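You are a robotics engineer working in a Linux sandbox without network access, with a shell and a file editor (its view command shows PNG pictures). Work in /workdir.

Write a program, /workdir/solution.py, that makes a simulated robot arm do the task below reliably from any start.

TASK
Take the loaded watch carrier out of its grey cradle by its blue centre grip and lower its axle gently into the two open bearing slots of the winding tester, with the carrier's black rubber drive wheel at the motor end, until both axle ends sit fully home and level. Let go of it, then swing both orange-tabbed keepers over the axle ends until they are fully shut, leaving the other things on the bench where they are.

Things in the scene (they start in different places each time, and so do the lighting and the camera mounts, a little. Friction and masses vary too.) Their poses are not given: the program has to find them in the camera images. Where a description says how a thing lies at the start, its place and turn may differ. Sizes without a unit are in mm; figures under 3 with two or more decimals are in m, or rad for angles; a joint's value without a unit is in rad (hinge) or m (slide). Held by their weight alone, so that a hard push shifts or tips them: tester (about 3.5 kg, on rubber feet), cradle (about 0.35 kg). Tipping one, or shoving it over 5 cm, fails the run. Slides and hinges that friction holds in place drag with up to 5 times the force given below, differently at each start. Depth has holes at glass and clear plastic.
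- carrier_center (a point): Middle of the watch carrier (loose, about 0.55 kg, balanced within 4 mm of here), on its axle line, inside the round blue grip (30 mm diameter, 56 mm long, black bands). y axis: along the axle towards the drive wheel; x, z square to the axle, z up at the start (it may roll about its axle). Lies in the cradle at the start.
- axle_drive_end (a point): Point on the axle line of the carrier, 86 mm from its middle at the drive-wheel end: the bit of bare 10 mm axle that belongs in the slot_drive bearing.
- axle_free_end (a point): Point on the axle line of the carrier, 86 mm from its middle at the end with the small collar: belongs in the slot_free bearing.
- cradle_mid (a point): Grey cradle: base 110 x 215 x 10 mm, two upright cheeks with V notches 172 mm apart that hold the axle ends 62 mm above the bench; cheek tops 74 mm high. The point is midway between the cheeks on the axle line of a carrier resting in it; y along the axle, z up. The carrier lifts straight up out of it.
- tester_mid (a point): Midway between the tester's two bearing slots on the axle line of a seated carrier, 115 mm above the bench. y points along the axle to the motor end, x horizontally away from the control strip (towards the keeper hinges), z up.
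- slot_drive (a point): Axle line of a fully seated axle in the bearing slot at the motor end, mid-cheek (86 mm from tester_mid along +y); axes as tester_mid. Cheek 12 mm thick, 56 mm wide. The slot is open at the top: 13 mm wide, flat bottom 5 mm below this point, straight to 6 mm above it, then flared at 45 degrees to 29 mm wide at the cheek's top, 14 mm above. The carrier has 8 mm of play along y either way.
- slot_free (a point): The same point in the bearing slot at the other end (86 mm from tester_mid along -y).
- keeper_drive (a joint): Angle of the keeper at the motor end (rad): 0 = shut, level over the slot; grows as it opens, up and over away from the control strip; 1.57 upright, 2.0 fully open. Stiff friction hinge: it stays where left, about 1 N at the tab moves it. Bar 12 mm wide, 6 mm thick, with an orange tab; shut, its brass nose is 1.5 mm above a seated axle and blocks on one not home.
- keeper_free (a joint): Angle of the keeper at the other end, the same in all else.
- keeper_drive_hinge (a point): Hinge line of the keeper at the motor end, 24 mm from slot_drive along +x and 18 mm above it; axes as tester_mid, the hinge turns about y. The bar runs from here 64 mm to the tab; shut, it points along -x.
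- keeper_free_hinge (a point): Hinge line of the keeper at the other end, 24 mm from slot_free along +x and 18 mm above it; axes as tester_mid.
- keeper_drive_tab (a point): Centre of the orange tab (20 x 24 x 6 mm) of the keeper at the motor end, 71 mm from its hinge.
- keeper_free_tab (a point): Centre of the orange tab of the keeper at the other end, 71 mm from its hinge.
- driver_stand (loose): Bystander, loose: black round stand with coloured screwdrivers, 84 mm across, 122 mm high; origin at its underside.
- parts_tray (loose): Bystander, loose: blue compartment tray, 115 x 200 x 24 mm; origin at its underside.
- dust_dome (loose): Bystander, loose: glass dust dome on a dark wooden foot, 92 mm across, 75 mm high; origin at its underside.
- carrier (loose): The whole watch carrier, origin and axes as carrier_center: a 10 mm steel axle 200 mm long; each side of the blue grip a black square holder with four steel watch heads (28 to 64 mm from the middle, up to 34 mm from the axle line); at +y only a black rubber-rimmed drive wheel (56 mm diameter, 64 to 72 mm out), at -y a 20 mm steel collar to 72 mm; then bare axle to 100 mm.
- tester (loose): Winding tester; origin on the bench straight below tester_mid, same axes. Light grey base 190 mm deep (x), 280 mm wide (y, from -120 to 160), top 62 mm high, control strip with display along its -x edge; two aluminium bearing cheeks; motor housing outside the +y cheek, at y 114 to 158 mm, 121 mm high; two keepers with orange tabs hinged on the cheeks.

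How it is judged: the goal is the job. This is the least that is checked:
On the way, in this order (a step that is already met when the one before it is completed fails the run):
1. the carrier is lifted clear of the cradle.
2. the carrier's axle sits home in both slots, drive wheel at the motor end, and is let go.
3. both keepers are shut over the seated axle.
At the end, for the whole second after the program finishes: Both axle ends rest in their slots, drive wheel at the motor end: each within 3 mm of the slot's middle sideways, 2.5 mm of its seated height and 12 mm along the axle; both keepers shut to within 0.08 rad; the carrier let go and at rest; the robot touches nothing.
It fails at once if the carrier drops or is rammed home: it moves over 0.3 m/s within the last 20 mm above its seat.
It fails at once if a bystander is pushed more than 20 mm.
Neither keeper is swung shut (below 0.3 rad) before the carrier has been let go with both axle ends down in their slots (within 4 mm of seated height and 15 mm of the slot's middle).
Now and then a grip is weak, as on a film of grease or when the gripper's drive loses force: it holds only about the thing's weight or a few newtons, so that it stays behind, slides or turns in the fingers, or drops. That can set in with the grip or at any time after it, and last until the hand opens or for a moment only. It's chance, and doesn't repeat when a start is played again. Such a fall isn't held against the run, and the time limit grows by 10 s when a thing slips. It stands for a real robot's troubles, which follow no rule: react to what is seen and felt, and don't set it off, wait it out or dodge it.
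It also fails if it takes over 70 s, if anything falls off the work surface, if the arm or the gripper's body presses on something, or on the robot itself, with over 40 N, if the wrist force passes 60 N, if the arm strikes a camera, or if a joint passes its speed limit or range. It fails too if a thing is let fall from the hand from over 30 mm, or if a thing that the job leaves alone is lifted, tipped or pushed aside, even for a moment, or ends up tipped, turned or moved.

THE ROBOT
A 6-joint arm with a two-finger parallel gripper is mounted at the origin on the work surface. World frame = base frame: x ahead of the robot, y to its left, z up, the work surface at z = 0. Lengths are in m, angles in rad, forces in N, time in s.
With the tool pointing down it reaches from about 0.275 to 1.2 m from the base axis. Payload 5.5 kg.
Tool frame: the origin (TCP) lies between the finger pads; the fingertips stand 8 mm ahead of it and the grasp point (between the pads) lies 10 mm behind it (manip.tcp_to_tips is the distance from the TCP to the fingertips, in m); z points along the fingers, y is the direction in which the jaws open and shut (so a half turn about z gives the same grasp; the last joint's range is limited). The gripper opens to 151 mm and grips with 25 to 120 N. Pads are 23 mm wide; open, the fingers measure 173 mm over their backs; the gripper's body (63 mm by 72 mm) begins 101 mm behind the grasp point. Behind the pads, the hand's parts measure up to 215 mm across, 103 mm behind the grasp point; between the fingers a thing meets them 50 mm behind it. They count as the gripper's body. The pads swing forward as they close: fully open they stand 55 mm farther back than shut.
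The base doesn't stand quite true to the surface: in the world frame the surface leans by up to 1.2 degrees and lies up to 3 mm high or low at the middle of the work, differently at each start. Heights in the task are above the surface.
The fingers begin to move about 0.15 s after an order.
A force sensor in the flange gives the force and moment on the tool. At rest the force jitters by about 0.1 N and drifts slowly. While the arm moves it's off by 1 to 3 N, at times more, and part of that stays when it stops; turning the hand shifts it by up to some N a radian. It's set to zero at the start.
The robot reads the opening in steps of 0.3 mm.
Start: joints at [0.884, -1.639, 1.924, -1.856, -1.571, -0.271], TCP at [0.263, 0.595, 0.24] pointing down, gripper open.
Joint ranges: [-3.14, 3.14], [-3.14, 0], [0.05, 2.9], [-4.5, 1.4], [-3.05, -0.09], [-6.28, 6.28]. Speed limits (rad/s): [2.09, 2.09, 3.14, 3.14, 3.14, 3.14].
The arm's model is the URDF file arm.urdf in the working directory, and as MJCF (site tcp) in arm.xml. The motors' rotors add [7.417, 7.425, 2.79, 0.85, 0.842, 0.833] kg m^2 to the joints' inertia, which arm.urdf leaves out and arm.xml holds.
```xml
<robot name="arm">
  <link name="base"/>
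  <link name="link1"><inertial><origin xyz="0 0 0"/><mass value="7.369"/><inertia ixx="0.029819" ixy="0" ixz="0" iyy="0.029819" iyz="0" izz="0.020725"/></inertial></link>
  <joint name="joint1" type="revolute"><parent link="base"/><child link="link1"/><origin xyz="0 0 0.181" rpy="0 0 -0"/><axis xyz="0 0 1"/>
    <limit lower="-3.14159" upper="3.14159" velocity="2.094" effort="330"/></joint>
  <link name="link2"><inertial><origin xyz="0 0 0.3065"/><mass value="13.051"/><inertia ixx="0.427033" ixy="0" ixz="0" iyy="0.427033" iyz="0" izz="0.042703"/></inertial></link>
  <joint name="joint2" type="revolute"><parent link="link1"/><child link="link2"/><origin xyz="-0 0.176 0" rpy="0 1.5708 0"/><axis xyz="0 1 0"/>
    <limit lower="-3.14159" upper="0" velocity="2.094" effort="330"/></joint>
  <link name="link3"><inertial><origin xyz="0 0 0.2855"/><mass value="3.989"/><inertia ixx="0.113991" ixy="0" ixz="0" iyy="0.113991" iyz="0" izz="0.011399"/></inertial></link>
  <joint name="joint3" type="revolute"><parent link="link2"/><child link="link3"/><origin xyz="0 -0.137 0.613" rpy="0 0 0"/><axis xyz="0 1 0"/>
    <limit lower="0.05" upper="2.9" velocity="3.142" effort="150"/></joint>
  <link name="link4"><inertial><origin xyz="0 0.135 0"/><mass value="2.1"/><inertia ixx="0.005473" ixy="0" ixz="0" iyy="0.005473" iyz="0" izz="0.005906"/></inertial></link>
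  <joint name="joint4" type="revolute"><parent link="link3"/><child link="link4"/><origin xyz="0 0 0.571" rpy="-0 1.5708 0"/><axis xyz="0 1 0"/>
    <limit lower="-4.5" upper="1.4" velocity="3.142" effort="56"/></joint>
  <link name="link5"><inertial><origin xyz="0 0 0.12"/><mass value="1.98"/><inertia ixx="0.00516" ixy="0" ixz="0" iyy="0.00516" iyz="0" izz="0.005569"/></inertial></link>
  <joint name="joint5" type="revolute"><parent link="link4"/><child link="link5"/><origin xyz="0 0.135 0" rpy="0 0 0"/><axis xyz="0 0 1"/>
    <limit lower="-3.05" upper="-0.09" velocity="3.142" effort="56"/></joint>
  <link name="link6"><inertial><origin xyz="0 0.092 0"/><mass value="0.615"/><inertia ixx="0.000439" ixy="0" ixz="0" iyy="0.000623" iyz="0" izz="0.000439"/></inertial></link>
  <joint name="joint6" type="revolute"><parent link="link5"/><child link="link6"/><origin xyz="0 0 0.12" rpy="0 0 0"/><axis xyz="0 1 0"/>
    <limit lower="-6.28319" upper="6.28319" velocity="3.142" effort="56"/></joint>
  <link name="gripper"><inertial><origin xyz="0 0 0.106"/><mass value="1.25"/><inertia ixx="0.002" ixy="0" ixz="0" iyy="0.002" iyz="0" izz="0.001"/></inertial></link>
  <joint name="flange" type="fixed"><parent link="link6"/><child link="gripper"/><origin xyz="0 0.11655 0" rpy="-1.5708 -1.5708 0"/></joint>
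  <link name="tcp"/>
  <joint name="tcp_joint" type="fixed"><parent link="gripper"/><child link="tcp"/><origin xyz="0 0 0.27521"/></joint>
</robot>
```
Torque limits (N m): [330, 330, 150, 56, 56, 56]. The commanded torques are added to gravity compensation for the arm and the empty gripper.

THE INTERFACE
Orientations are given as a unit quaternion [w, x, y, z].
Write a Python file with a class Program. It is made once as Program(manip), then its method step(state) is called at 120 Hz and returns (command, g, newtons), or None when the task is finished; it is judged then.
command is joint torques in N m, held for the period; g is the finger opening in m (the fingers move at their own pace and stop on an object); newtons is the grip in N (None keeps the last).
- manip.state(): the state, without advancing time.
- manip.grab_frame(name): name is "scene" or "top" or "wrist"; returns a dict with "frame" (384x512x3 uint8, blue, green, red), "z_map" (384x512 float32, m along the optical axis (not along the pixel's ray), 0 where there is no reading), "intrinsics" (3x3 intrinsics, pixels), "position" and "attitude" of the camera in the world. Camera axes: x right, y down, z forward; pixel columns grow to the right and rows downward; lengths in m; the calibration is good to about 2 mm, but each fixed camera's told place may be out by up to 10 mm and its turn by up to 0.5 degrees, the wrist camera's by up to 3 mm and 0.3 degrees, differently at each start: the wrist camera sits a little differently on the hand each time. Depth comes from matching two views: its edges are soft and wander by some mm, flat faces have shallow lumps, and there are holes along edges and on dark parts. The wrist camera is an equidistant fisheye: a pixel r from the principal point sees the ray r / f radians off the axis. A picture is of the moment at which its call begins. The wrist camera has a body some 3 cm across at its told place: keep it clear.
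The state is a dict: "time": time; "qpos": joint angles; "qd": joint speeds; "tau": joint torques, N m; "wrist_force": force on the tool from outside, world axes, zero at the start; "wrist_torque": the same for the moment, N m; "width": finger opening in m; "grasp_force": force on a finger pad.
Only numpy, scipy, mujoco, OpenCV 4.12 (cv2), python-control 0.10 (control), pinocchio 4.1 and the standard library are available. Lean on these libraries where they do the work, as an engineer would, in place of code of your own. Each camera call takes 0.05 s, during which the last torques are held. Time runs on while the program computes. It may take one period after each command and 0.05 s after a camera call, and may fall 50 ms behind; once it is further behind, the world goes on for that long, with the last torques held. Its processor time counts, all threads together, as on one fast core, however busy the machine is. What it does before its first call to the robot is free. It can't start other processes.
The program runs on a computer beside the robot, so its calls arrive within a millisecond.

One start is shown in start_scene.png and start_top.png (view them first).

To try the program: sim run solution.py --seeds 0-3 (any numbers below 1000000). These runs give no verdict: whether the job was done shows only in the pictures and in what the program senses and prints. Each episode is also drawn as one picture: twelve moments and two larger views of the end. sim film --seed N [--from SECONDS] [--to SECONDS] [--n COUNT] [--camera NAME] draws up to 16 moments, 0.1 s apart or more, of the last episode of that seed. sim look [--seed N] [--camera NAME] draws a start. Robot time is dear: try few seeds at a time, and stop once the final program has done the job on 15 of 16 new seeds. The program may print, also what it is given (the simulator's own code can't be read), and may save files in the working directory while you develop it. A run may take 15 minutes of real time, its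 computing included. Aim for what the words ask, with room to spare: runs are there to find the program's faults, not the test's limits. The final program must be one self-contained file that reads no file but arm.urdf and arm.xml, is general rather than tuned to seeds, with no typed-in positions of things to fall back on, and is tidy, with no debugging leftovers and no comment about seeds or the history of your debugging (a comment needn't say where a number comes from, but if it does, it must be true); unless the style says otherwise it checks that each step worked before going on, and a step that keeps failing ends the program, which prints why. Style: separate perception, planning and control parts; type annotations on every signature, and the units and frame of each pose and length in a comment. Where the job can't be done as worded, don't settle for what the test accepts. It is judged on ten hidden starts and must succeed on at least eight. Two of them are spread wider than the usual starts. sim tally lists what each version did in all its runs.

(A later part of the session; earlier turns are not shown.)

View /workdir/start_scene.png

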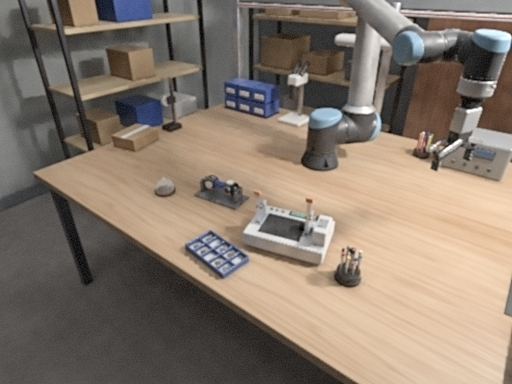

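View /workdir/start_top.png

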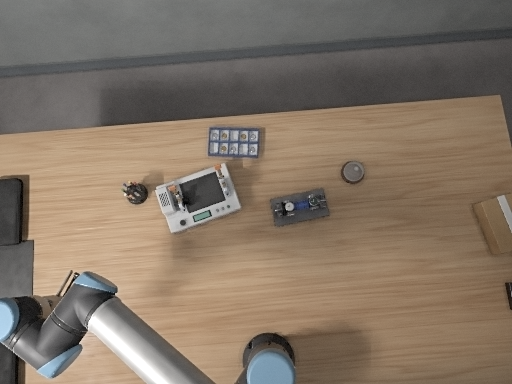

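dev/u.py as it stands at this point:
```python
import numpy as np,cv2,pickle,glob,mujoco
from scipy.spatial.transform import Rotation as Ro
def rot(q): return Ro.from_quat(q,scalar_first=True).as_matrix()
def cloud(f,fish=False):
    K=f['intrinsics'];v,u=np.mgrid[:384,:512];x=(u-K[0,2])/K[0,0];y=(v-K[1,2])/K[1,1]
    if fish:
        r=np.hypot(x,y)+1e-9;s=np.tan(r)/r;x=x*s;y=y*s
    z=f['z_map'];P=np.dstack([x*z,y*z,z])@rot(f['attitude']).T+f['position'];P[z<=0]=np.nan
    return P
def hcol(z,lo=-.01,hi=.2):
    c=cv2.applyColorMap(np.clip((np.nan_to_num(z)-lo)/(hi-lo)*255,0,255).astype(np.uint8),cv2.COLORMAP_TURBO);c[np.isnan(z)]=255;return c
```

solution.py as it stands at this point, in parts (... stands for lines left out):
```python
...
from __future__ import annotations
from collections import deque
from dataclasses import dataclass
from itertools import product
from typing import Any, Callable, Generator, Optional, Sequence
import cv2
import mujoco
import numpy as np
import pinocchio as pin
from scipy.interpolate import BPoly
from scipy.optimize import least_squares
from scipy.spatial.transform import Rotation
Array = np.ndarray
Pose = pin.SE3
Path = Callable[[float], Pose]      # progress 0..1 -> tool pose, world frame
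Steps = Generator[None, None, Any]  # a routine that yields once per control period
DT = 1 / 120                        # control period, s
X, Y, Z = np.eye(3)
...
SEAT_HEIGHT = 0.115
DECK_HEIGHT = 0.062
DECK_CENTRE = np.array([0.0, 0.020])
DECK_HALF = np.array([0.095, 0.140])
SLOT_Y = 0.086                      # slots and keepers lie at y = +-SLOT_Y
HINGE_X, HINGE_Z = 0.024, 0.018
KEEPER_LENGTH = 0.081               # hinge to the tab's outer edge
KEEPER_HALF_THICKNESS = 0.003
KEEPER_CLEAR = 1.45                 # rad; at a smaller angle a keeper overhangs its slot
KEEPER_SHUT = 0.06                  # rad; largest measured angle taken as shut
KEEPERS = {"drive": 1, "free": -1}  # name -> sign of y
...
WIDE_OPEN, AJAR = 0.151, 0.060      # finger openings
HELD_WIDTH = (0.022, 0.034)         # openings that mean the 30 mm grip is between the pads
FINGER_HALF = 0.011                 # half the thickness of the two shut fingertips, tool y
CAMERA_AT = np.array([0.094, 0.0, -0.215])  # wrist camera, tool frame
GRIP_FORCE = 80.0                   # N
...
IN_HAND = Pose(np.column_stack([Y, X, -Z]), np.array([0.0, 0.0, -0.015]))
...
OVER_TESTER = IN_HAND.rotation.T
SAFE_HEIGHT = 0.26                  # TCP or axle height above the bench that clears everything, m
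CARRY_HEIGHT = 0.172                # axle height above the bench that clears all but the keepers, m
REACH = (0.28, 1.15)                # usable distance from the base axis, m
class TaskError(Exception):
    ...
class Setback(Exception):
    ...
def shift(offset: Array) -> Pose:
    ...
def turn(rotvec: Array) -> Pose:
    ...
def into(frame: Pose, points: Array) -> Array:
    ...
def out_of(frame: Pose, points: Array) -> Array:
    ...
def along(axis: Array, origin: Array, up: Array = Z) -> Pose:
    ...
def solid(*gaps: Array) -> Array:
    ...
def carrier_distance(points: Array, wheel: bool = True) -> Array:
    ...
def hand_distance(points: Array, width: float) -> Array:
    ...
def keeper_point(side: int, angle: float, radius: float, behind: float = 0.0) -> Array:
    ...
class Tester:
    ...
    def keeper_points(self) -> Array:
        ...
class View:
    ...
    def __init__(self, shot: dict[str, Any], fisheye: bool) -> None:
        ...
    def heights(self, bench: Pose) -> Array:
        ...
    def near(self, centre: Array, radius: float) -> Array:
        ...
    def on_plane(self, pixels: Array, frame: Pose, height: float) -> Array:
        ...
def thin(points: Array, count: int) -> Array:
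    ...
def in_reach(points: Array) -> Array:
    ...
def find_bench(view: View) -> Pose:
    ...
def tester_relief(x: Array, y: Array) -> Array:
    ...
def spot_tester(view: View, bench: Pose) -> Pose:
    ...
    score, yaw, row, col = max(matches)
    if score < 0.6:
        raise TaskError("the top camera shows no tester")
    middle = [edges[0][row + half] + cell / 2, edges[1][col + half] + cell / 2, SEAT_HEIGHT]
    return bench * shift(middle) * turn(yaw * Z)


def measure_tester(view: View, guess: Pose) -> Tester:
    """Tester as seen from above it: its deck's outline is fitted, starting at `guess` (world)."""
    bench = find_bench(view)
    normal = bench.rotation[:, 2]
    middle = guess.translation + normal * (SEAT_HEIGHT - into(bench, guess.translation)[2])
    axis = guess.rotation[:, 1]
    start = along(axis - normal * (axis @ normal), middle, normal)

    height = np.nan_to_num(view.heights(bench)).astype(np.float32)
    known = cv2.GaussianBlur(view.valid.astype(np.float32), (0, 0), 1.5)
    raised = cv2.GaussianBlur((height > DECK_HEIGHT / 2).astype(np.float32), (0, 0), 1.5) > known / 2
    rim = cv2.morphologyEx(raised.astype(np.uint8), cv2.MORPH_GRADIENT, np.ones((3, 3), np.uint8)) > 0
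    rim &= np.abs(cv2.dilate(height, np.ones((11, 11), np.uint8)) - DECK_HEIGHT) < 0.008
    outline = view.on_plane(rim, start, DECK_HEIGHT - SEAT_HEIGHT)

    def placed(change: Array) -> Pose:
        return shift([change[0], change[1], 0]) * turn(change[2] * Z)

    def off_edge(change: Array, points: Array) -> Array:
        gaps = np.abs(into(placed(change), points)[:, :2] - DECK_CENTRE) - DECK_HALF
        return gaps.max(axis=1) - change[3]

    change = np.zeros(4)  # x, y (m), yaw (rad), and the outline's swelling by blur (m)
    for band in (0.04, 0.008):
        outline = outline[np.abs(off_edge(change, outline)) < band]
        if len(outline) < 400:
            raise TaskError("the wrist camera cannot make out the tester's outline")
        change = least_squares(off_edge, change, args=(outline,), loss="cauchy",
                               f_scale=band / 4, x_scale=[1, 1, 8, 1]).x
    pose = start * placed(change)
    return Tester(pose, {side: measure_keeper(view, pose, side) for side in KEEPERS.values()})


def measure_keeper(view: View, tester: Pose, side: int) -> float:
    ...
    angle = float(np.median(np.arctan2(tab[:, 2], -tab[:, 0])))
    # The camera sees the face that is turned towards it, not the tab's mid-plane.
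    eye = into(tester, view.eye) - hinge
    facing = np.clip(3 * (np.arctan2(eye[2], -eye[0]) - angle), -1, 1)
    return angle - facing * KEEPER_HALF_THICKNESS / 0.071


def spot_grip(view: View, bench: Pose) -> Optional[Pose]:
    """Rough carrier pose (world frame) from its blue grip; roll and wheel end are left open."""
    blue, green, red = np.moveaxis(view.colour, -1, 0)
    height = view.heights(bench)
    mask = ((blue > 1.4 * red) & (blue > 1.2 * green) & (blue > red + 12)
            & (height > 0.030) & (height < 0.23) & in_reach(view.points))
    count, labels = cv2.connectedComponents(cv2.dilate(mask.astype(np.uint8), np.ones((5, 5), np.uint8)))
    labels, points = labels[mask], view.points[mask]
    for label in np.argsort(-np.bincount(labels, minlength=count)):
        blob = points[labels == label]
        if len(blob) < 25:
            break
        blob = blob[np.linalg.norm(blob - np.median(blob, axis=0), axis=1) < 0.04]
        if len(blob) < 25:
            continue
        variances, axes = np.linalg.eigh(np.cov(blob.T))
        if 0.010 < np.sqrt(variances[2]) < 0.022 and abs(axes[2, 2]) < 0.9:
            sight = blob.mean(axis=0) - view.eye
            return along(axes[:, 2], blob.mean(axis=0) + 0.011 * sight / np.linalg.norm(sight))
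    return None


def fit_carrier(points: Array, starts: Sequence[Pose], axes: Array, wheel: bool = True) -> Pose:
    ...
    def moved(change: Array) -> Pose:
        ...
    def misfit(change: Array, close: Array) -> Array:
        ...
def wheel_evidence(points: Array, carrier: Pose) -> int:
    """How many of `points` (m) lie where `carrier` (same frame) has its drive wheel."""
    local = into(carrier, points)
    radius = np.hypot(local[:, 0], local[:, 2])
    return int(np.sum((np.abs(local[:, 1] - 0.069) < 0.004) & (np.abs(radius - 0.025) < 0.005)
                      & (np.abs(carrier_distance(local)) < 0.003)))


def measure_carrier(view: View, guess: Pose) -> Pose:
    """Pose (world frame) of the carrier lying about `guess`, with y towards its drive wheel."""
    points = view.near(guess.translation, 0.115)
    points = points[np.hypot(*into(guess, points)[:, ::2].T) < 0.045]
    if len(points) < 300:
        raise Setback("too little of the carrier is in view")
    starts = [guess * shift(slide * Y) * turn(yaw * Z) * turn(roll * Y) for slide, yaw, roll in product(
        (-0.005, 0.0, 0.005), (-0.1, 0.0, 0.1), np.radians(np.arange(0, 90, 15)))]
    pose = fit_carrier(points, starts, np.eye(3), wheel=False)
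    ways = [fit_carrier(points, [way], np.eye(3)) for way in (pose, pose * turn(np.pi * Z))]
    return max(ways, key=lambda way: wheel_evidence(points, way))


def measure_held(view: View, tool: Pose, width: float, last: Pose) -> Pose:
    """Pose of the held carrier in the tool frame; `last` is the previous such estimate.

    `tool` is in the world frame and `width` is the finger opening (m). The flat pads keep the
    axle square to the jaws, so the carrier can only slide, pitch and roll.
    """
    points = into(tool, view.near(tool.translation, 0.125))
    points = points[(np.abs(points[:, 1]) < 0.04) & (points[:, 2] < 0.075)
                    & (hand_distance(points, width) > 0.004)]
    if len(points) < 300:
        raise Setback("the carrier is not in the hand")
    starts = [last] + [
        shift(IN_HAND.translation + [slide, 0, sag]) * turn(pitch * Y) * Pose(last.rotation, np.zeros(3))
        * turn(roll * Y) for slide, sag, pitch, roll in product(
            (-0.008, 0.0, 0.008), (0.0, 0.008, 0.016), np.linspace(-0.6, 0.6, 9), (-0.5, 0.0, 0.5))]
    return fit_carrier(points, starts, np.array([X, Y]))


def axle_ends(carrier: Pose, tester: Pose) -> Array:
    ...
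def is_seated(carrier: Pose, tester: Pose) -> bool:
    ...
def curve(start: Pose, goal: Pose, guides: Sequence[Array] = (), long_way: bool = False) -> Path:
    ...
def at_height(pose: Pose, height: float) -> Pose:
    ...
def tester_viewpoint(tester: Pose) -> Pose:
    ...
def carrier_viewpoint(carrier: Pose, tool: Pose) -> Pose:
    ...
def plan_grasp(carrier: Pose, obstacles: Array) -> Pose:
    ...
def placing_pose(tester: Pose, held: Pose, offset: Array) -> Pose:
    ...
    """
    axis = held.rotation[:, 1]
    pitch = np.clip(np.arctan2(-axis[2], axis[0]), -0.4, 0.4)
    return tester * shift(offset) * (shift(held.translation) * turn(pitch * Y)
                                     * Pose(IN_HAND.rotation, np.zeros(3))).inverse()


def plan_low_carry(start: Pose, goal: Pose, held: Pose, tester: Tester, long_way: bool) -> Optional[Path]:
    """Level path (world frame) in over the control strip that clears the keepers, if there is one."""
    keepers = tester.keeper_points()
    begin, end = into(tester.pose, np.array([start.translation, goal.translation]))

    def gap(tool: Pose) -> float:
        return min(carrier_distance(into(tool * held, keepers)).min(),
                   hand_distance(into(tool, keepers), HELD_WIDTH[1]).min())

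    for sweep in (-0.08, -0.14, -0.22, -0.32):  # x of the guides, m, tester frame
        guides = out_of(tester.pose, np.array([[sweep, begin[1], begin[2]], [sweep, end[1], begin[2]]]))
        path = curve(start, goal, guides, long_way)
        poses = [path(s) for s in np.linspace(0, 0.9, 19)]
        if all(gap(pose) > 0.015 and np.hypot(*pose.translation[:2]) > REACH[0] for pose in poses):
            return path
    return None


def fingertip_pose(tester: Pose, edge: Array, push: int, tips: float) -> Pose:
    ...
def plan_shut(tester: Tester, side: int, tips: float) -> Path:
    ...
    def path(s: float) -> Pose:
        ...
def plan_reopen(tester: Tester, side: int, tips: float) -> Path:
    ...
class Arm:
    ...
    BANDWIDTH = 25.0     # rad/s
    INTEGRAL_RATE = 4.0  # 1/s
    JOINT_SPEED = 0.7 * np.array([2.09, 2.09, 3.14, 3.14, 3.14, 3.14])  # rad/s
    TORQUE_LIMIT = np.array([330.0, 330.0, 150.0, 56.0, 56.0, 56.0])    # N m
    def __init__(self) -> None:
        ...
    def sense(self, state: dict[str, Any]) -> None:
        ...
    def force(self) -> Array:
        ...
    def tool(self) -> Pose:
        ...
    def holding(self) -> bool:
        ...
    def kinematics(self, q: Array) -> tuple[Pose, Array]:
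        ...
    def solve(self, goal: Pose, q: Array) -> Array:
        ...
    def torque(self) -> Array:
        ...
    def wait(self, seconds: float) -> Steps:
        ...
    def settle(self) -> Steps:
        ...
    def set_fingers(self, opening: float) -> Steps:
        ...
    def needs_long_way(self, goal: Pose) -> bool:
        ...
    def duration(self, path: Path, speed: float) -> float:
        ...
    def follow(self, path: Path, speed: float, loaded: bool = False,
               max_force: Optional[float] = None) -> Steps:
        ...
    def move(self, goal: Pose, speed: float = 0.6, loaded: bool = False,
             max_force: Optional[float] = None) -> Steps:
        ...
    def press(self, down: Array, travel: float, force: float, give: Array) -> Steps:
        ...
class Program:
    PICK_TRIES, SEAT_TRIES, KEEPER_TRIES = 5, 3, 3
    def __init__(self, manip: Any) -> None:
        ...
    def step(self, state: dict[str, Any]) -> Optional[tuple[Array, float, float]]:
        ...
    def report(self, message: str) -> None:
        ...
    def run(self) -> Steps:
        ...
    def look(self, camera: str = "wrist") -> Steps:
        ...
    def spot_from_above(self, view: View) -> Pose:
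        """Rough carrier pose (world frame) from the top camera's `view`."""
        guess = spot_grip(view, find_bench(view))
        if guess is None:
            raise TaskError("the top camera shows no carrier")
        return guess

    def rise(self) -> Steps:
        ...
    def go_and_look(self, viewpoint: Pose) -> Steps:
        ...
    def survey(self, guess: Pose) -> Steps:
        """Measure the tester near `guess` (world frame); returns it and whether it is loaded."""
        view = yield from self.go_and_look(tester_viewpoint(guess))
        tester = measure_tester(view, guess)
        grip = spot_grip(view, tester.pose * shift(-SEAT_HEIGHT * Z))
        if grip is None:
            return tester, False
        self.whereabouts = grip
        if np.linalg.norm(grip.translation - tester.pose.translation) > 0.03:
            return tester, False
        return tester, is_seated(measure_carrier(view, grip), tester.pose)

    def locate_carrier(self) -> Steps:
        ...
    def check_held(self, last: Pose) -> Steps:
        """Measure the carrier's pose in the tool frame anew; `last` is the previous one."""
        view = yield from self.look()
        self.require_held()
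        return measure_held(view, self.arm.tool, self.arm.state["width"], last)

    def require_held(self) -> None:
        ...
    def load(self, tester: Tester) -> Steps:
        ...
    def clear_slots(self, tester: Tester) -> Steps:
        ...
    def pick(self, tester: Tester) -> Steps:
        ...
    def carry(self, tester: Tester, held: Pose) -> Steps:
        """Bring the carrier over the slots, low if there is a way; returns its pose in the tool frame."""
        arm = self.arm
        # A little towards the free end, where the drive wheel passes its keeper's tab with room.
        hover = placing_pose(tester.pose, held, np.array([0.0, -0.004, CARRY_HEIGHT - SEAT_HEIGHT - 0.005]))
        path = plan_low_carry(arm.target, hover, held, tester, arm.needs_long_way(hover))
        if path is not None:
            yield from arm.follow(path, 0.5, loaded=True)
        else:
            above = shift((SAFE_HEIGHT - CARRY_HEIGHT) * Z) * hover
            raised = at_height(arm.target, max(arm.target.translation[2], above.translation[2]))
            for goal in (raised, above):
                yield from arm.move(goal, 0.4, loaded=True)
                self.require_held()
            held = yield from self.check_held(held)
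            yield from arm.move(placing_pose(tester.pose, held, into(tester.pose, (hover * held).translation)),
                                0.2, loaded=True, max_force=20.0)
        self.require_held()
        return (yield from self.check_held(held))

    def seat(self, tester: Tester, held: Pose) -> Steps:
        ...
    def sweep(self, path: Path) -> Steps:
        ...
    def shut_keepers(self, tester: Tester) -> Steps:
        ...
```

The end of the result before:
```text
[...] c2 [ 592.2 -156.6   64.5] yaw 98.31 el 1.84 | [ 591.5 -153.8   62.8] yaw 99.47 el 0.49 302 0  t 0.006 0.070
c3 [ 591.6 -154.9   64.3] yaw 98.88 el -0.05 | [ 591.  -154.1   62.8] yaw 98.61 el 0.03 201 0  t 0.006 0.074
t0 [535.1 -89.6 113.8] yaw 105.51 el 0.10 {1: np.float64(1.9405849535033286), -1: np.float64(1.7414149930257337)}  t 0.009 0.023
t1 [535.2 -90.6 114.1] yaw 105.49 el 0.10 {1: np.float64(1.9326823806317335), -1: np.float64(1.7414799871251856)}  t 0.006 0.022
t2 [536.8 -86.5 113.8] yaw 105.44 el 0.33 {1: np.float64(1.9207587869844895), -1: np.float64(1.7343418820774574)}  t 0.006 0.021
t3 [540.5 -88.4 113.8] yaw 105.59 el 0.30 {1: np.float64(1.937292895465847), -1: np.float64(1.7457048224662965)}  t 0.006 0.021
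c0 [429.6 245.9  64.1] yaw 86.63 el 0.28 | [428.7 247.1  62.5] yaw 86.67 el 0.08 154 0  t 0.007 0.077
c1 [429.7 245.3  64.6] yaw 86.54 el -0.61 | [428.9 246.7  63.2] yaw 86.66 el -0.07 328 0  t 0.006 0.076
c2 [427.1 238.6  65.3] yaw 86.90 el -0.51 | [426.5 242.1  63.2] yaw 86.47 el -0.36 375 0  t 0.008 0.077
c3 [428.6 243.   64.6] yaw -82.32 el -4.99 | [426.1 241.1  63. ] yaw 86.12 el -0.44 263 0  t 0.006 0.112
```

```bash
cd /workdir; python - <<'E'
s=open('solution.py').read()
s=s.replace('''def spot_grip(view: View, bench: Pose) -> Optional[Pose]:
    """Rough carrier pose (world frame) from its blue grip; roll and wheel end are left open."""''','''def spot_grip(view: View, bench: Pose, level: bool = False) -> Optional[Pose]:
    """Rough carrier pose (world frame) from its blue grip; roll and wheel end are left open.

    With `level` the axle is taken as horizontal, for depth too coarse to show its slope.
    """''')
s=s.replace("np.linalg.eigh(np.cov(blob.T))","np.linalg.eigh(np.cov((blob * [1, 1, not level]).T))")
s=s.replace("guess = spot_grip(view, find_bench(view))\n        if guess","guess = spot_grip(view, find_bench(view), level=True)\n        if guess")
open('solution.py','w').write(s)
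E
cat > dev/hook.py <<'E'

# ---- development logging ----
import os,pickle
np.set_printoptions(precision=1,suppress=True,linewidth=200)
_P=[None]
def _d(p):
    a=p.rotation[:,1];return f"{p.translation*1e3} yaw {np.degrees(np.arctan2(a[1],a[0])):.1f} el {np.degrees(np.arcsin(a[2])):.1f}"
def _wrap(n,fmt):
    f=globals()[n]
    def g(*a,**k):
        r=f(*a,**k);_P[0].report(n+' '+fmt(r,*a));return r
    globals()[n]=g
_wrap('measure_tester',lambda r,*a:_d(r.pose)+' keepers %.3f %.3f'%(r.angles[1],r.angles[-1]))
_wrap('measure_carrier',lambda r,v,g:_d(r)+' wheel %d/%d'%tuple(wheel_evidence(v.near(r.translation,.12),x) for x in(r,r*turn(np.pi*Z))))
_wrap('measure_held',lambda r,*a:_d(r)+' Fz %.1f grip %.0f w %.1f'%(_P[0].arm.force[2],_P[0].arm.state['grasp_force'],a[2]*1e3))
_wrap('is_seated',lambda r,c,t:f"{r} {(axle_ends(c,t)*1e3).ravel()}")
_wrap('plan_low_carry',lambda r,*a:str(r is not None))
_press=Arm.press
def _pr(s,*a):
    p=s.target.translation.copy();f=s.force;r=yield from _press(s,*a);_P[0].report(f"press {r} moved {(s.target.translation-p)*1e3} F {s.force-f}");return r
Arm.press=_pr
class _M:
    def __init__(s,m): s.m=m;s.tcp_to_tips=m.tcp_to_tips;s.fr=[]
    def grab_frame(s,n):
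        f=s.m.grab_frame(n);f['n']=n;f['st']=_P[0].arm.state;s.fr.append(f);return f
_Base=Program
class Program(_Base):
    def __init__(s,m): _P[0]=s;s.log=[];super().__init__(_M(m))
    def fault(s,st,r): return r
    def step(s,st):
        try: r=super().step(st)
        except Exception:
            import traceback;print(traceback.format_exc());r=None
        s.log.append((st,s.arm.target.homogeneous,s.arm.opening))
        if r is None:
            pickle.dump((s.manip.fr,s.log),open(f'data/run_{os.getpid()}.pkl','wb'));print('log',os.getpid());return None
        return s.fault(st,r)
E
cat solution.py dev/hook.py > dev/logged.py; sim run dev/logged.py --seeds 0-1
```

```text
seed 0: ran (29.57 s, 0.29 s of it while the program computed)
  peaks (forces smoothed over 0.04 s; joint_speed as a share of its limit): {'wrist_N': 15.38, 'joint_speed': 0.52}
  printed:
      2.1 s  measure_tester [524.3 263.2 120.2] yaw 73.4 el 0.5 keepers 1.646 1.921
      3.9 s  measure_carrier [ 590.7 -154.3   62.3] yaw 99.8 el 0.6 wheel 149/0
      5.6 s  measure_carrier [ 591.6 -154.    62.7] yaw 99.4 el 0.5 wheel 359/0
      9.1 s  measure_held [  0.2   0.  -14.4] yaw -0.0 el 0.2 Fz -7.1 grip 81 w 26.2
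      9.1 s  plan_low_carry True
     12.1 s  measure_held [  0.    0.1 -14.4] yaw -0.0 el 0.1 Fz -6.8 grip 81 w 26.2
     14.4 s  press True moved [ -0.2   0.3 -20.1] F [-1.8 -0.4 13.1]
     14.7 s  measure_held [  0.2   0.4 -14.5] yaw -0.0 el 0.2 Fz 10.5 grip 84 w 26.5
     14.7 s  is_seated True [0.8 0.5 0.5 0.8 0.5 0.7]
     16.9 s  measure_tester [523.9 262.8 120.2] yaw 73.4 el 0.5 keepers 1.639 1.917
     16.9 s  measure_carrier [523.5 263.7 120.5] yaw 73.3 el 0.5 wheel 186/0
     16.9 s  is_seated True [-0.4  0.8  0.3 -0.9  0.8  0.3]
     16.9 s  the carrier is seated
     21.1 s  press True moved [-0.   0.1 -7.4] F [-7.1  0.2 12.7]
     26.0 s  press True moved [-0.   0.1 -7.6] F [-7.8  0.8 12. ]
     28.1 s  measure_tester [524.3 263.5 120.2] yaw 73.4 el 0.5 keepers 0.030 0.025
     28.1 s  measure_carrier [523.4 263.4 120.4] yaw 73.3 el 0.4 wheel 211/0
     28.1 s  is_seated True [-0.6 -0.4  0.  -1.  -0.4  0.4]
     28.1 s  done: the carrier is seated and both keepers are shut
    log 4155
seed 1: ran (28.97 s, 0.23 s of it while the program computed)
  peaks (forces smoothed over 0.04 s; joint_speed as a share of its limit): {'wrist_N': 17.61, 'joint_speed': 0.63}
  printed:
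      3.1 s  measure_tester [535.3 -90.3 113.8] yaw 105.6 el 0.1 keepers 1.931 1.739
      4.4 s  measure_carrier [426.2 243.2  62.3] yaw 86.0 el -0.4 wheel 142/0
      6.0 s  measure_carrier [426.8 242.3  63.3] yaw 86.2 el -0.3 wheel 393/0
      9.3 s  measure_held [  0.2  -2.6 -14.6] yaw -0.0 el 0.0 Fz -5.2 grip 81 w 26.5
      9.3 s  plan_low_carry True
     11.6 s  measure_held [  0.1  -2.6 -14.6] yaw -0.0 el 0.1 Fz -5.3 grip 81 w 26.5
     13.8 s  press True moved [ -0.4  -0.1 -19. ] F [-0.7  1.  12.6]
     14.1 s  measure_held [  0.1  -2.7 -14.7] yaw -0.0 el 0.0 Fz 13.7 grip 84 w 26.5
     14.1 s  is_seated True [ 0.6 -0.6  1.7  0.5 -0.6  1.8]
     16.3 s  measure_tester [535.2 -90.5 113.8] yaw 105.5 el 0.1 keepers 1.934 1.747
     16.3 s  measure_carrier [535.3 -91.1 114.7] yaw 105.9 el 0.1 wheel 223/0
     16.3 s  is_seated True [-0.6 -0.6  0.8  0.4 -0.6  0.9]
     16.3 s  the carrier is seated
     20.8 s  press True moved [-0.1 -0.  -4.8] F [-4.9  0.8 12.9]
     25.4 s  press True moved [-0.1 -0.  -5.2] F [-5.1  1.1 12.9]
     27.5 s  measure_tester [535.4 -91.  113.8] yaw 105.6 el 0.1 keepers 0.038 0.028
     27.5 s  measure_carrier [534.9 -91.  114.7] yaw 105.6 el -0.1 wheel 228/0
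     27.5 s  is_seated True [-0.4  0.1  0.5 -0.6  0.1  1.2]
     27.5 s  done: the carrier is seated and both keepers are shut
    log 4156
seed 0 drawn, picture: /workdir/pics/film_8_0.png
seed 1 drawn, picture: /workdir/pics/film_8_1.png
2 run
```

View /workdir/pics/film_8_1.png

```bash
cd /workdir/dev; cat > pl.py <<'E'
import sys;from u import *
fr,log=pickle.load(open(f'../data/run_{sys.argv[1]}.pkl','rb'))
np.set_printoptions(precision=1,suppress=True,linewidth=200)
a,b,k=float(sys.argv[2]),float(sys.argv[3]),int(sys.argv[4])
for st,T,w in log[::k]:
    if a<=st['time']<=b: print('%.2f'%st['time'],T[:3,3]*1e3,st['wrist_force'],'w %.1f/%.0f g %.0f'%(st['width']*1e3,w*1e3,st['grasp_force']))
ims=[cv2.putText(f['frame'].copy(),'%.1f'%f['st']['time'],(5,20),0,.7,(0,255,255),2) for f in fr]
while len(ims)%4: ims.append(ims[0]*0)
cv2.imwrite('../m.png',np.vstack([np.hstack(ims[i:i+4]) for i in range(0,len(ims),4)]))
E
python pl.py 4156 6.5 21.5 12
```

View /workdir/m.png

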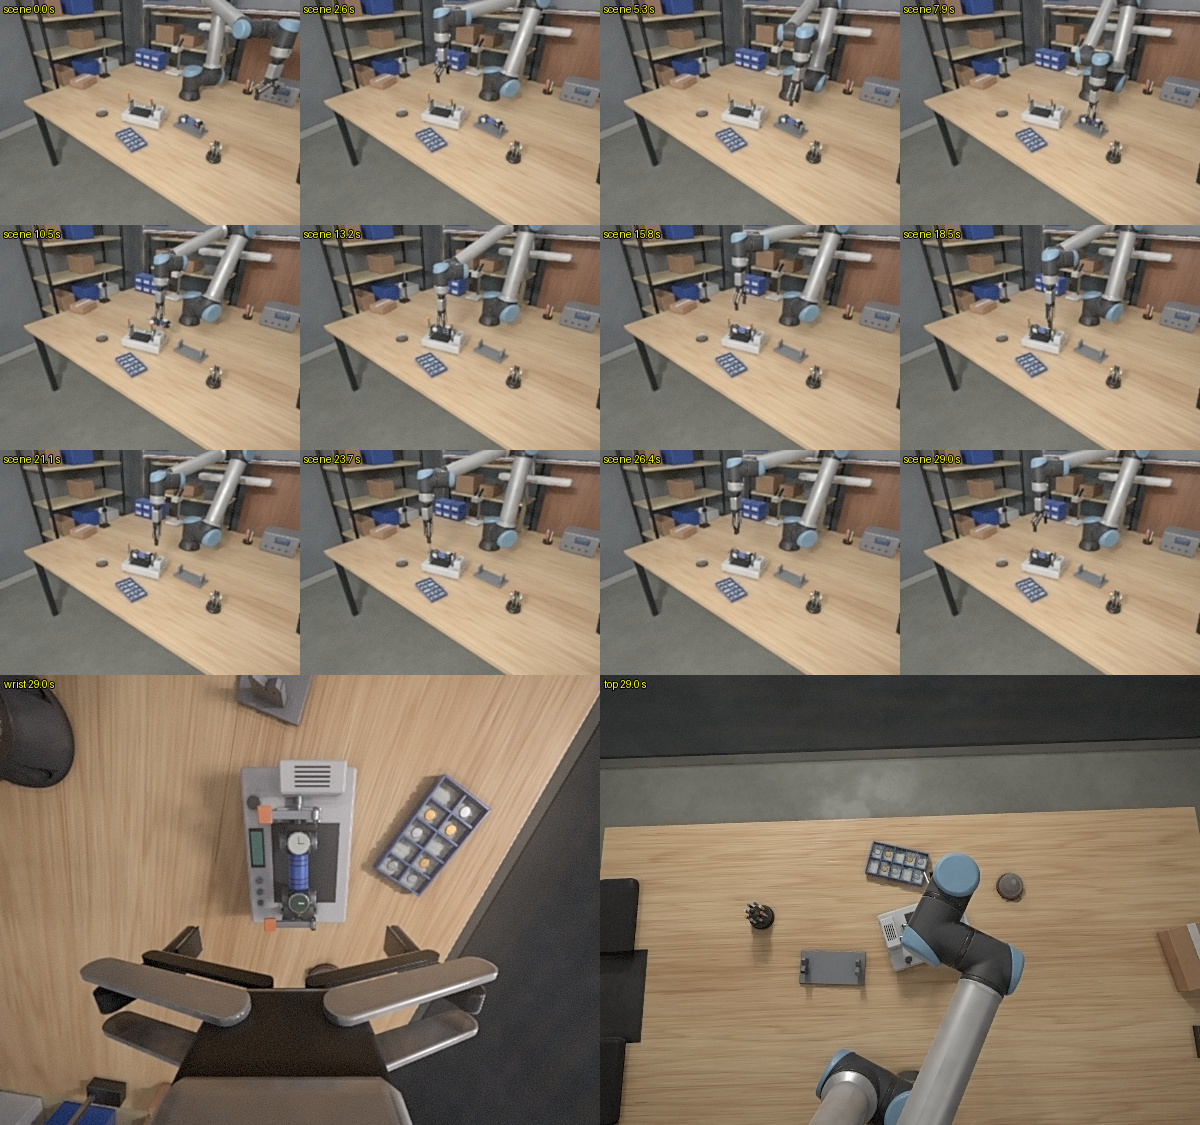

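```text
6.55 [426.8 242.6 113.9] [2.  2.6 1.3] w 59.9/60 g 0
6.65 [426.8 242.5 107.1] [2.  2.  1.2] w 59.9/60 g 0
6.75 [426.8 242.5  97.4] [2.1 1.9 1.2] w 59.9/60 g 0
6.85 [426.8 242.4  85.9] [ 1.6  2.6 -0.3] w 59.9/60 g 0
6.95 [426.8 242.4  74. ] [1.2 2.4 0.4] w 59.9/60 g 0
7.05 [426.8 242.3  63.4] [ 2.3  1.9 -0.7] w 59.9/60 g 0
7.15 [426.8 242.3  55.2] [ 1.6  2.5 -0.2] w 59.9/60 g 0
7.25 [426.8 242.3  50.3] [ 1.5  1.8 -0.1] w 59.9/60 g 0
7.35 [426.8 242.3  48.4] [1.3 1.7 0.2] w 59.9/60 g 0
7.45 [426.8 242.3  48.3] [1.8 1.9 0.6] w 59.9/0 g 0
7.55 [426.8 242.3  48.3] [1.4 1.7 0.5] w 59.9/0 g 0
7.65 [426.8 242.3  48.3] [1.8 1.8 0.4] w 51.0/0 g 0
7.75 [426.8 242.3  48.3] [2.3 1.7 1. ] w 35.2/0 g 3
7.85 [426.8 242.3  48.3] [-0.5  1.7 10.6] w 26.5/0 g 80
7.95 [426.8 242.3  48.3] [-1.4  1.1 13.9] w 26.8/0 g 80
8.05 [426.8 242.3  48.3] [-1.4  1.2 16.3] w 26.8/0 g 81
8.15 [426.8 242.3  48.5] [ 1.3  2.1 10.3] w 26.8/0 g 80
8.25 [426.8 242.3  51.4] [ 0.9  2.4 -6.8] w 26.5/0 g 81
8.35 [426.8 242.3  59.8] [ 0.6  1.8 -7.1] w 26.5/0 g 81
8.45 [426.8 242.3  73.8] [ 2.5  2.2 -6.6] w 26.5/0 g 81
8.55 [426.8 242.3  91.9] [ 1.5  2.7 -5.4] w 26.5/0 g 81
8.65 [426.8 242.3 111.6] [ 1.3  1.8 -5.3] w 26.5/0 g 81
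8.75 [426.8 242.3 129.9] [ 2.1  2.  -4.3] w 26.5/0 g 81
8.85 [426.8 242.3 144.2] [ 2.   1.7 -3.6] w 26.5/0 g 81
8.95 [426.8 242.3 152.9] [ 1.6  1.9 -4.2] w 26.5/0 g 81
9.05 [426.8 242.3 156.1] [ 2.3  1.8 -4.7] w 26.5/0 g 81
9.15 [426.8 242.3 156.3] [ 2.   1.6 -5.7] w 26.5/0 g 81
9.25 [426.8 242.3 156.3] [ 2.1  1.9 -5.2] w 26.5/0 g 81
9.40 [426.8 242.3 156.3] [ 1.9  1.6 -5.4] w 26.5/0 g 81
9.50 [426.4 242.1 156.3] [ 2.3  2.1 -5.3] w 26.5/0 g 81
9.60 [424.6 241.5 156.3] [ 2.6  2.7 -4.9] w 26.5/0 g 81
9.70 [421.1 239.4 156.4] [ 2.8  3.  -4.2] w 26.5/0 g 81
9.80 [416.2 234.2 156.5] [ 1.9  3.1 -3.7] w 26.5/0 g 81
9.90 [411.1 223.4 156.6] [ 0.9  4.2 -5.2] w 26.5/0 g 81
10.00 [407.6 204.2 156.8] [ 1.8  5.6 -4.9] w 26.5/0 g 81
10.10 [407.5 175.3 156.8] [ 1.5  5.1 -5.3] w 26.5/0 g 81
10.20 [411.9 136.8 156.8] [ 0.9  5.  -4. ] w 26.5/0 g 81
10.30 [421.5  91.3 156.6] [ 3.2  2.3 -4.6] w 26.5/0 g 81
10.40 [435.5  43.5 156.2] [ 2.2  2.5 -5.7] w 26.5/0 g 81
10.50 [452.8  -1.6 155.7] [ 3.1  1.1 -5.5] w 26.5/0 g 81
10.60 [471.4 -39.2 154.9] [ 3.8  1.5 -5.9] w 26.5/0 g 81
10.70 [489.7 -66.6 154.1] [ 2.6  1.  -4.7] w 26.5/0 g 81
10.80 [506.  -83.6 153.3] [ 2.4  2.7 -5.5] w 26.5/0 g 81
10.90 [519.3 -91.8 152.5] [ 3.2  2.8 -4.7] w 26.5/0 g 81
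11.00 [529.1 -94.4 151.9] [ 3.4  3.1 -4.7] w 26.5/0 g 81
11.10 [535.3 -94.4 151.5] [ 2.9  3.9 -4.9] w 26.5/0 g 81
11.20 [538.5 -93.8 151.2] [ 3.2  4.1 -5.2] w 26.5/0 g 81
11.30 [539.5 -93.6 151.2] [ 2.3  3.4 -5.3] w 26.5/0 g 81
11.40 [539.6 -93.5 151.2] [ 2.4  3.6 -4.8] w 26.5/0 g 81
11.50 [539.6 -93.5 151.2] [ 2.2  3.7 -5.4] w 26.5/0 g 81
11.65 [539.6 -93.5 151.1] [ 2.3  3.6 -4.8] w 26.5/0 g 81
11.75 [539.5 -93.4 150. ] [ 2.5  3.7 -4.4] w 26.5/0 g 81
11.85 [539.3 -92.9 146.1] [ 2.4  3.4 -3.5] w 26.5/0 g 81
11.95 [539.  -92.2 139.8] [ 2.9  3.6 -4.3] w 26.5/0 g 81
12.05 [538.6 -91.3 132.3] [ 2.8  4.  -5.1] w 26.5/0 g 81
12.15 [538.3 -90.4 125.5] [ 2.7  4.  -5.8] w 26.5/0 g 81
12.25 [538.  -89.9 121. ] [ 2.8  4.4 -5.5] w 26.5/0 g 81
12.35 [538.  -89.7 119.3] [ 3.1  3.7 -4.7] w 26.5/0 g 81
12.45 [538.  -89.7 119.1] [ 2.5  3.7 -4.2] w 26.5/0 g 81
12.55 [538.  -89.7 119.1] [ 2.7  4.3 -4.2] w 26.5/0 g 81
12.65 [537.9 -89.7 118.4] [ 2.5  4.4 -3.6] w 26.5/0 g 81
12.75 [537.9 -89.7 116.5] [ 2.1  3.9 -4.5] w 26.5/0 g 81
12.85 [537.9 -89.7 114.5] [ 2.9  4.4 -4.5] w 26.5/0 g 81
12.95 [537.8 -89.7 112.5] [ 2.8  4.2 -4.4] w 26.5/0 g 81
13.05 [537.8 -89.7 110.5] [ 2.6  4.  -4.5] w 26.5/0 g 81
13.15 [537.8 -89.7 108.5] [ 2.6  4.2 -4.4] w 26.5/0 g 81
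13.25 [537.7 -89.7 106.6] [ 3.1  4.5 -4.3] w 26.5/0 g 81
13.35 [537.7 -89.7 104.6] [ 3.1  4.7 -4.5] w 26.5/0 g 81
13.45 [537.6 -89.7 102.6] [ 2.8  3.7 -4.3] w 26.5/0 g 81
13.55 [537.6 -89.8 100.8] [1.7 5.5 4.3] w 26.5/0 g 83
13.65 [537.6 -89.8 100.1] [1.8 5.  7.2] w 26.5/0 g 83
13.75 [537.6 -89.8 100. ] [1.8 4.9 7.3] w 26.5/0 g 83
13.85 [537.6 -89.8 100.1] [2.3 4.7 8.7] w 26.5/0 g 83
13.95 [537.6 -89.8 100.1] [ 2.1  4.9 11. ] w 26.5/0 g 83
14.05 [537.6 -89.8 100.1] [ 2.   5.4 13.5] w 26.5/60 g 84
14.20 [537.6 -89.8 100.1] [ 2.5  5.4 15.9] w 26.5/60 g 84
14.30 [537.6 -89.8 100.1] [ 2.5  4.1 -0.1] w 32.8/60 g 0
14.40 [537.6 -89.8 100.1] [ 2.4  4.1 -0.1] w 48.9/60 g 0
14.50 [537.6 -89.8 100.4] [ 2.6  4.5 -1.7] w 59.9/60 g 0
14.60 [537.6 -89.8 106.2] [ 3.4  4.4 -2.8] w 59.9/60 g 0
14.70 [537.6 -89.8 123. ] [ 3.3  4.1 -2.9] w 59.9/60 g 0
14.80 [537.6 -89.8 150.4] [ 3.2  3.8 -1.6] w 59.9/60 g 0
14.90 [537.6 -89.8 183.6] [ 3.1  3.5 -0.1] w 59.9/60 g 0
15.00 [537.6 -89.8 216.2] [3.3 3.4 1.6] w 59.9/60 g 0
15.10 [537.6 -89.8 241.6] [2.2 2.9 2.4] w 59.9/60 g 0
15.20 [537.6 -89.8 256. ] [3.  3.5 0.9] w 59.9/60 g 0
15.30 [537.6 -89.8 259.9] [ 2.3  4.3 -0.1] w 59.9/60 g 0
15.40 [537.9 -90.5 260.7] [ 2.6  5.8 -2. ] w 59.9/151 g 0
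15.50 [539.6 -95.6 265.3] [ 3.1  4.  -0.2] w 60.5/151 g 0
15.60 [540.8 -99.3 268.7] [2.9 3.  0.6] w 75.7/151 g 0
15.70 [540.9 -99.4 268.8] [ 2.5  3.7 -0.4] w 91.8/151 g 0
15.80 [540.9 -99.4 268.8] [ 2.7  4.3 -0.4] w 107.6/151 g 0
15.90 [540.9 -99.4 268.8] [ 2.5  4.  -0.1] w 123.4/151 g 0
16.00 [540.9 -99.4 268.8] [ 2.4  3.8 -0.4] w 138.0/151 g 0
16.10 [540.9 -99.4 268.8] [ 2.4  3.9 -0.3] w 149.0/151 g 0
16.20 [540.9 -99.4 268.8] [ 1.9  4.1 -0.6] w 150.8/151 g 0
16.30 [540.9 -99.4 268.8] [ 2.3  4.2 -0.4] w 150.8/151 g 0
16.50 [541.9 -96.7 268.2] [1.1 1.  0.3] w 150.8/0 g 0
16.60 [548.3 -80.5 264.9] [1.4 1.2 0.2] w 148.1/0 g 0
16.70 [559.9 -50.9 258.8] [ 2.5  3.4 -0.2] w 136.5/0 g 0
16.80 [572.8 -17.9 252. ] [ 3.3  5.7 -0.2] w 121.6/0 g 0
16.90 [582.3   6.4 247. ] [ 4.4  6.8 -0.9] w 103.4/0 g 0
17.00 [585.9  15.5 245.1] [ 3.3  5.6 -0.4] w 83.4/0 g 0
17.10 [586.   15.9 245. ] [ 2.4  3.7 -0.3] w 67.0/0 g 0
17.20 [586.   15.9 245. ] [ 2.7  3.9 -0.1] w 51.3/0 g 0
17.30 [586.   15.9 245. ] [ 2.4  4.2 -0.3] w 35.2/0 g 0
17.40 [586.   15.9 245. ] [2.7 3.7 0.1] w 19.1/0 g 0
17.50 [586.   15.9 245. ] [ 2.7  4.2 -0.3] w 3.3/0 g 0
17.60 [586.   15.9 243.8] [2.9 3.8 1.6] w 0.0/0 g 0
17.70 [586.   15.9 237.8] [3.1 4.8 0.5] w 0.0/0 g 0
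17.80 [586.   15.9 226.4] [2.3 4.2 0.8] w 0.0/0 g 0
17.90 [586.   15.9 212.7] [ 3.1  4.4 -0.1] w -0.0/0 g 0
18.00 [586.   15.9 200.6] [ 2.9  4.2 -0.3] w 0.0/0 g 0
18.10 [586.   15.9 193.4] [ 3.3  3.9 -1. ] w -0.0/0 g 0
18.20 [586.   15.9 191.6] [3.1 3.9 0.3] w 0.0/0 g 0
18.30 [586.   15.8 191.6] [3.3 3.9 0.2] w 0.0/0 g 0
18.40 [585.3  15.7 192.2] [ 3.6  3.8 -0.1] w 0.0/0 g 0
18.50 [583.4  15.1 193.7] [2.6 4.2 0.1] w 0.0/0 g 0
18.60 [579.7  14.1 196.2] [ 3.8  4.4 -1.4] w -0.0/0 g 1
18.70 [574.   12.5 199.5] [ 4.6  4.4 -1.1] w -0.0/0 g 1
18.80 [565.9  10.3 203. ] [ 4.8  4.8 -1. ] w -0.0/0 g 1
18.90 [555.7   7.4 205.5] [ 4.6  3.9 -0.3] w -0.0/0 g 1
19.00 [543.7   4.1 206.7] [ 4.4  5.  -1.1] w -0.0/0 g 1
19.10 [530.6   0.4 205.7] [ 4.7  5.2 -1. ] w -0.0/0 g 1
19.20 [517.5  -3.2 201.8] [ 4.3  4.3 -0. ] w -0.0/0 g 1
19.30 [505.5  -6.5 195.3] [ 4.5  4.2 -0.6] w -0.0/0 g 1
19.40 [495.5  -9.3 186.9] [4.9 3.7 0.1] w -0.0/0 g 1
19.50 [487.9 -11.4 177.8] [3.9 4.9 0.8] w -0.0/0 g 1
19.60 [482.8 -12.8 169.2] [4.  4.4 0.8] w -0.0/0 g 1
19.70 [479.6 -13.7 162. ] [3.3 4.  0.5] w -0.0/0 g 1
19.80 [477.9 -14.1 156.8] [4.6 3.7 0.8] w -0.0/0 g 1
19.90 [477.1 -14.4 153.8] [3.8 4.5 0.2] w -0.0/0 g 1
20.00 [476.8 -14.4 152.5] [4.3 4.4 0.5] w -0.0/0 g 1
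20.10 [476.7 -14.5 152.3] [4.2 4.3 0.6] w -0.0/0 g 1
20.20 [476.7 -14.5 152.3] [4.  4.3 1.2] w -0.0/0 g 1
20.30 [476.7 -14.5 151.4] [3.6 4.2 0.9] w -0.0/0 g 1
20.40 [476.7 -14.5 149.5] [3.2 3.6 1. ] w -0.0/0 g 1
20.50 [476.6 -14.5 148. ] [0.6 5.1 8.3] w 0.0/0 g 4
20.60 [476.6 -14.5 147.5] [-0.5  5.4 11.4] w 0.0/0 g 6
20.70 [476.6 -14.5 147.5] [-0.8  5.4 13.6] w 0.0/0 g 6
20.80 [476.6 -14.5 147.7] [-0.5  4.8 10.9] w 0.0/0 g 5
20.90 [476.6 -14.5 153.4] [ 2.6  2.8 -3.5] w 0.0/0 g 0
21.00 [476.6 -14.5 170.2] [ 2.9  4.7 -2.2] w 0.0/0 g 0
21.10 [476.6 -14.5 196.1] [ 3.   3.9 -0.8] w 0.0/0 g 0
21.20 [476.6 -14.5 224.1] [ 2.6  4.7 -0.1] w 0.0/0 g 0
21.30 [476.6 -14.5 246.5] [3.1 4.2 2.1] w 0.0/0 g 0
21.40 [476.6 -14.5 258. ] [2.7 3.7 2. ] w 0.0/0 g 0
21.50 [476.6 -14.5 260. ] [ 2.5  3.9 -0.1] w 0.0/0 g 0
```

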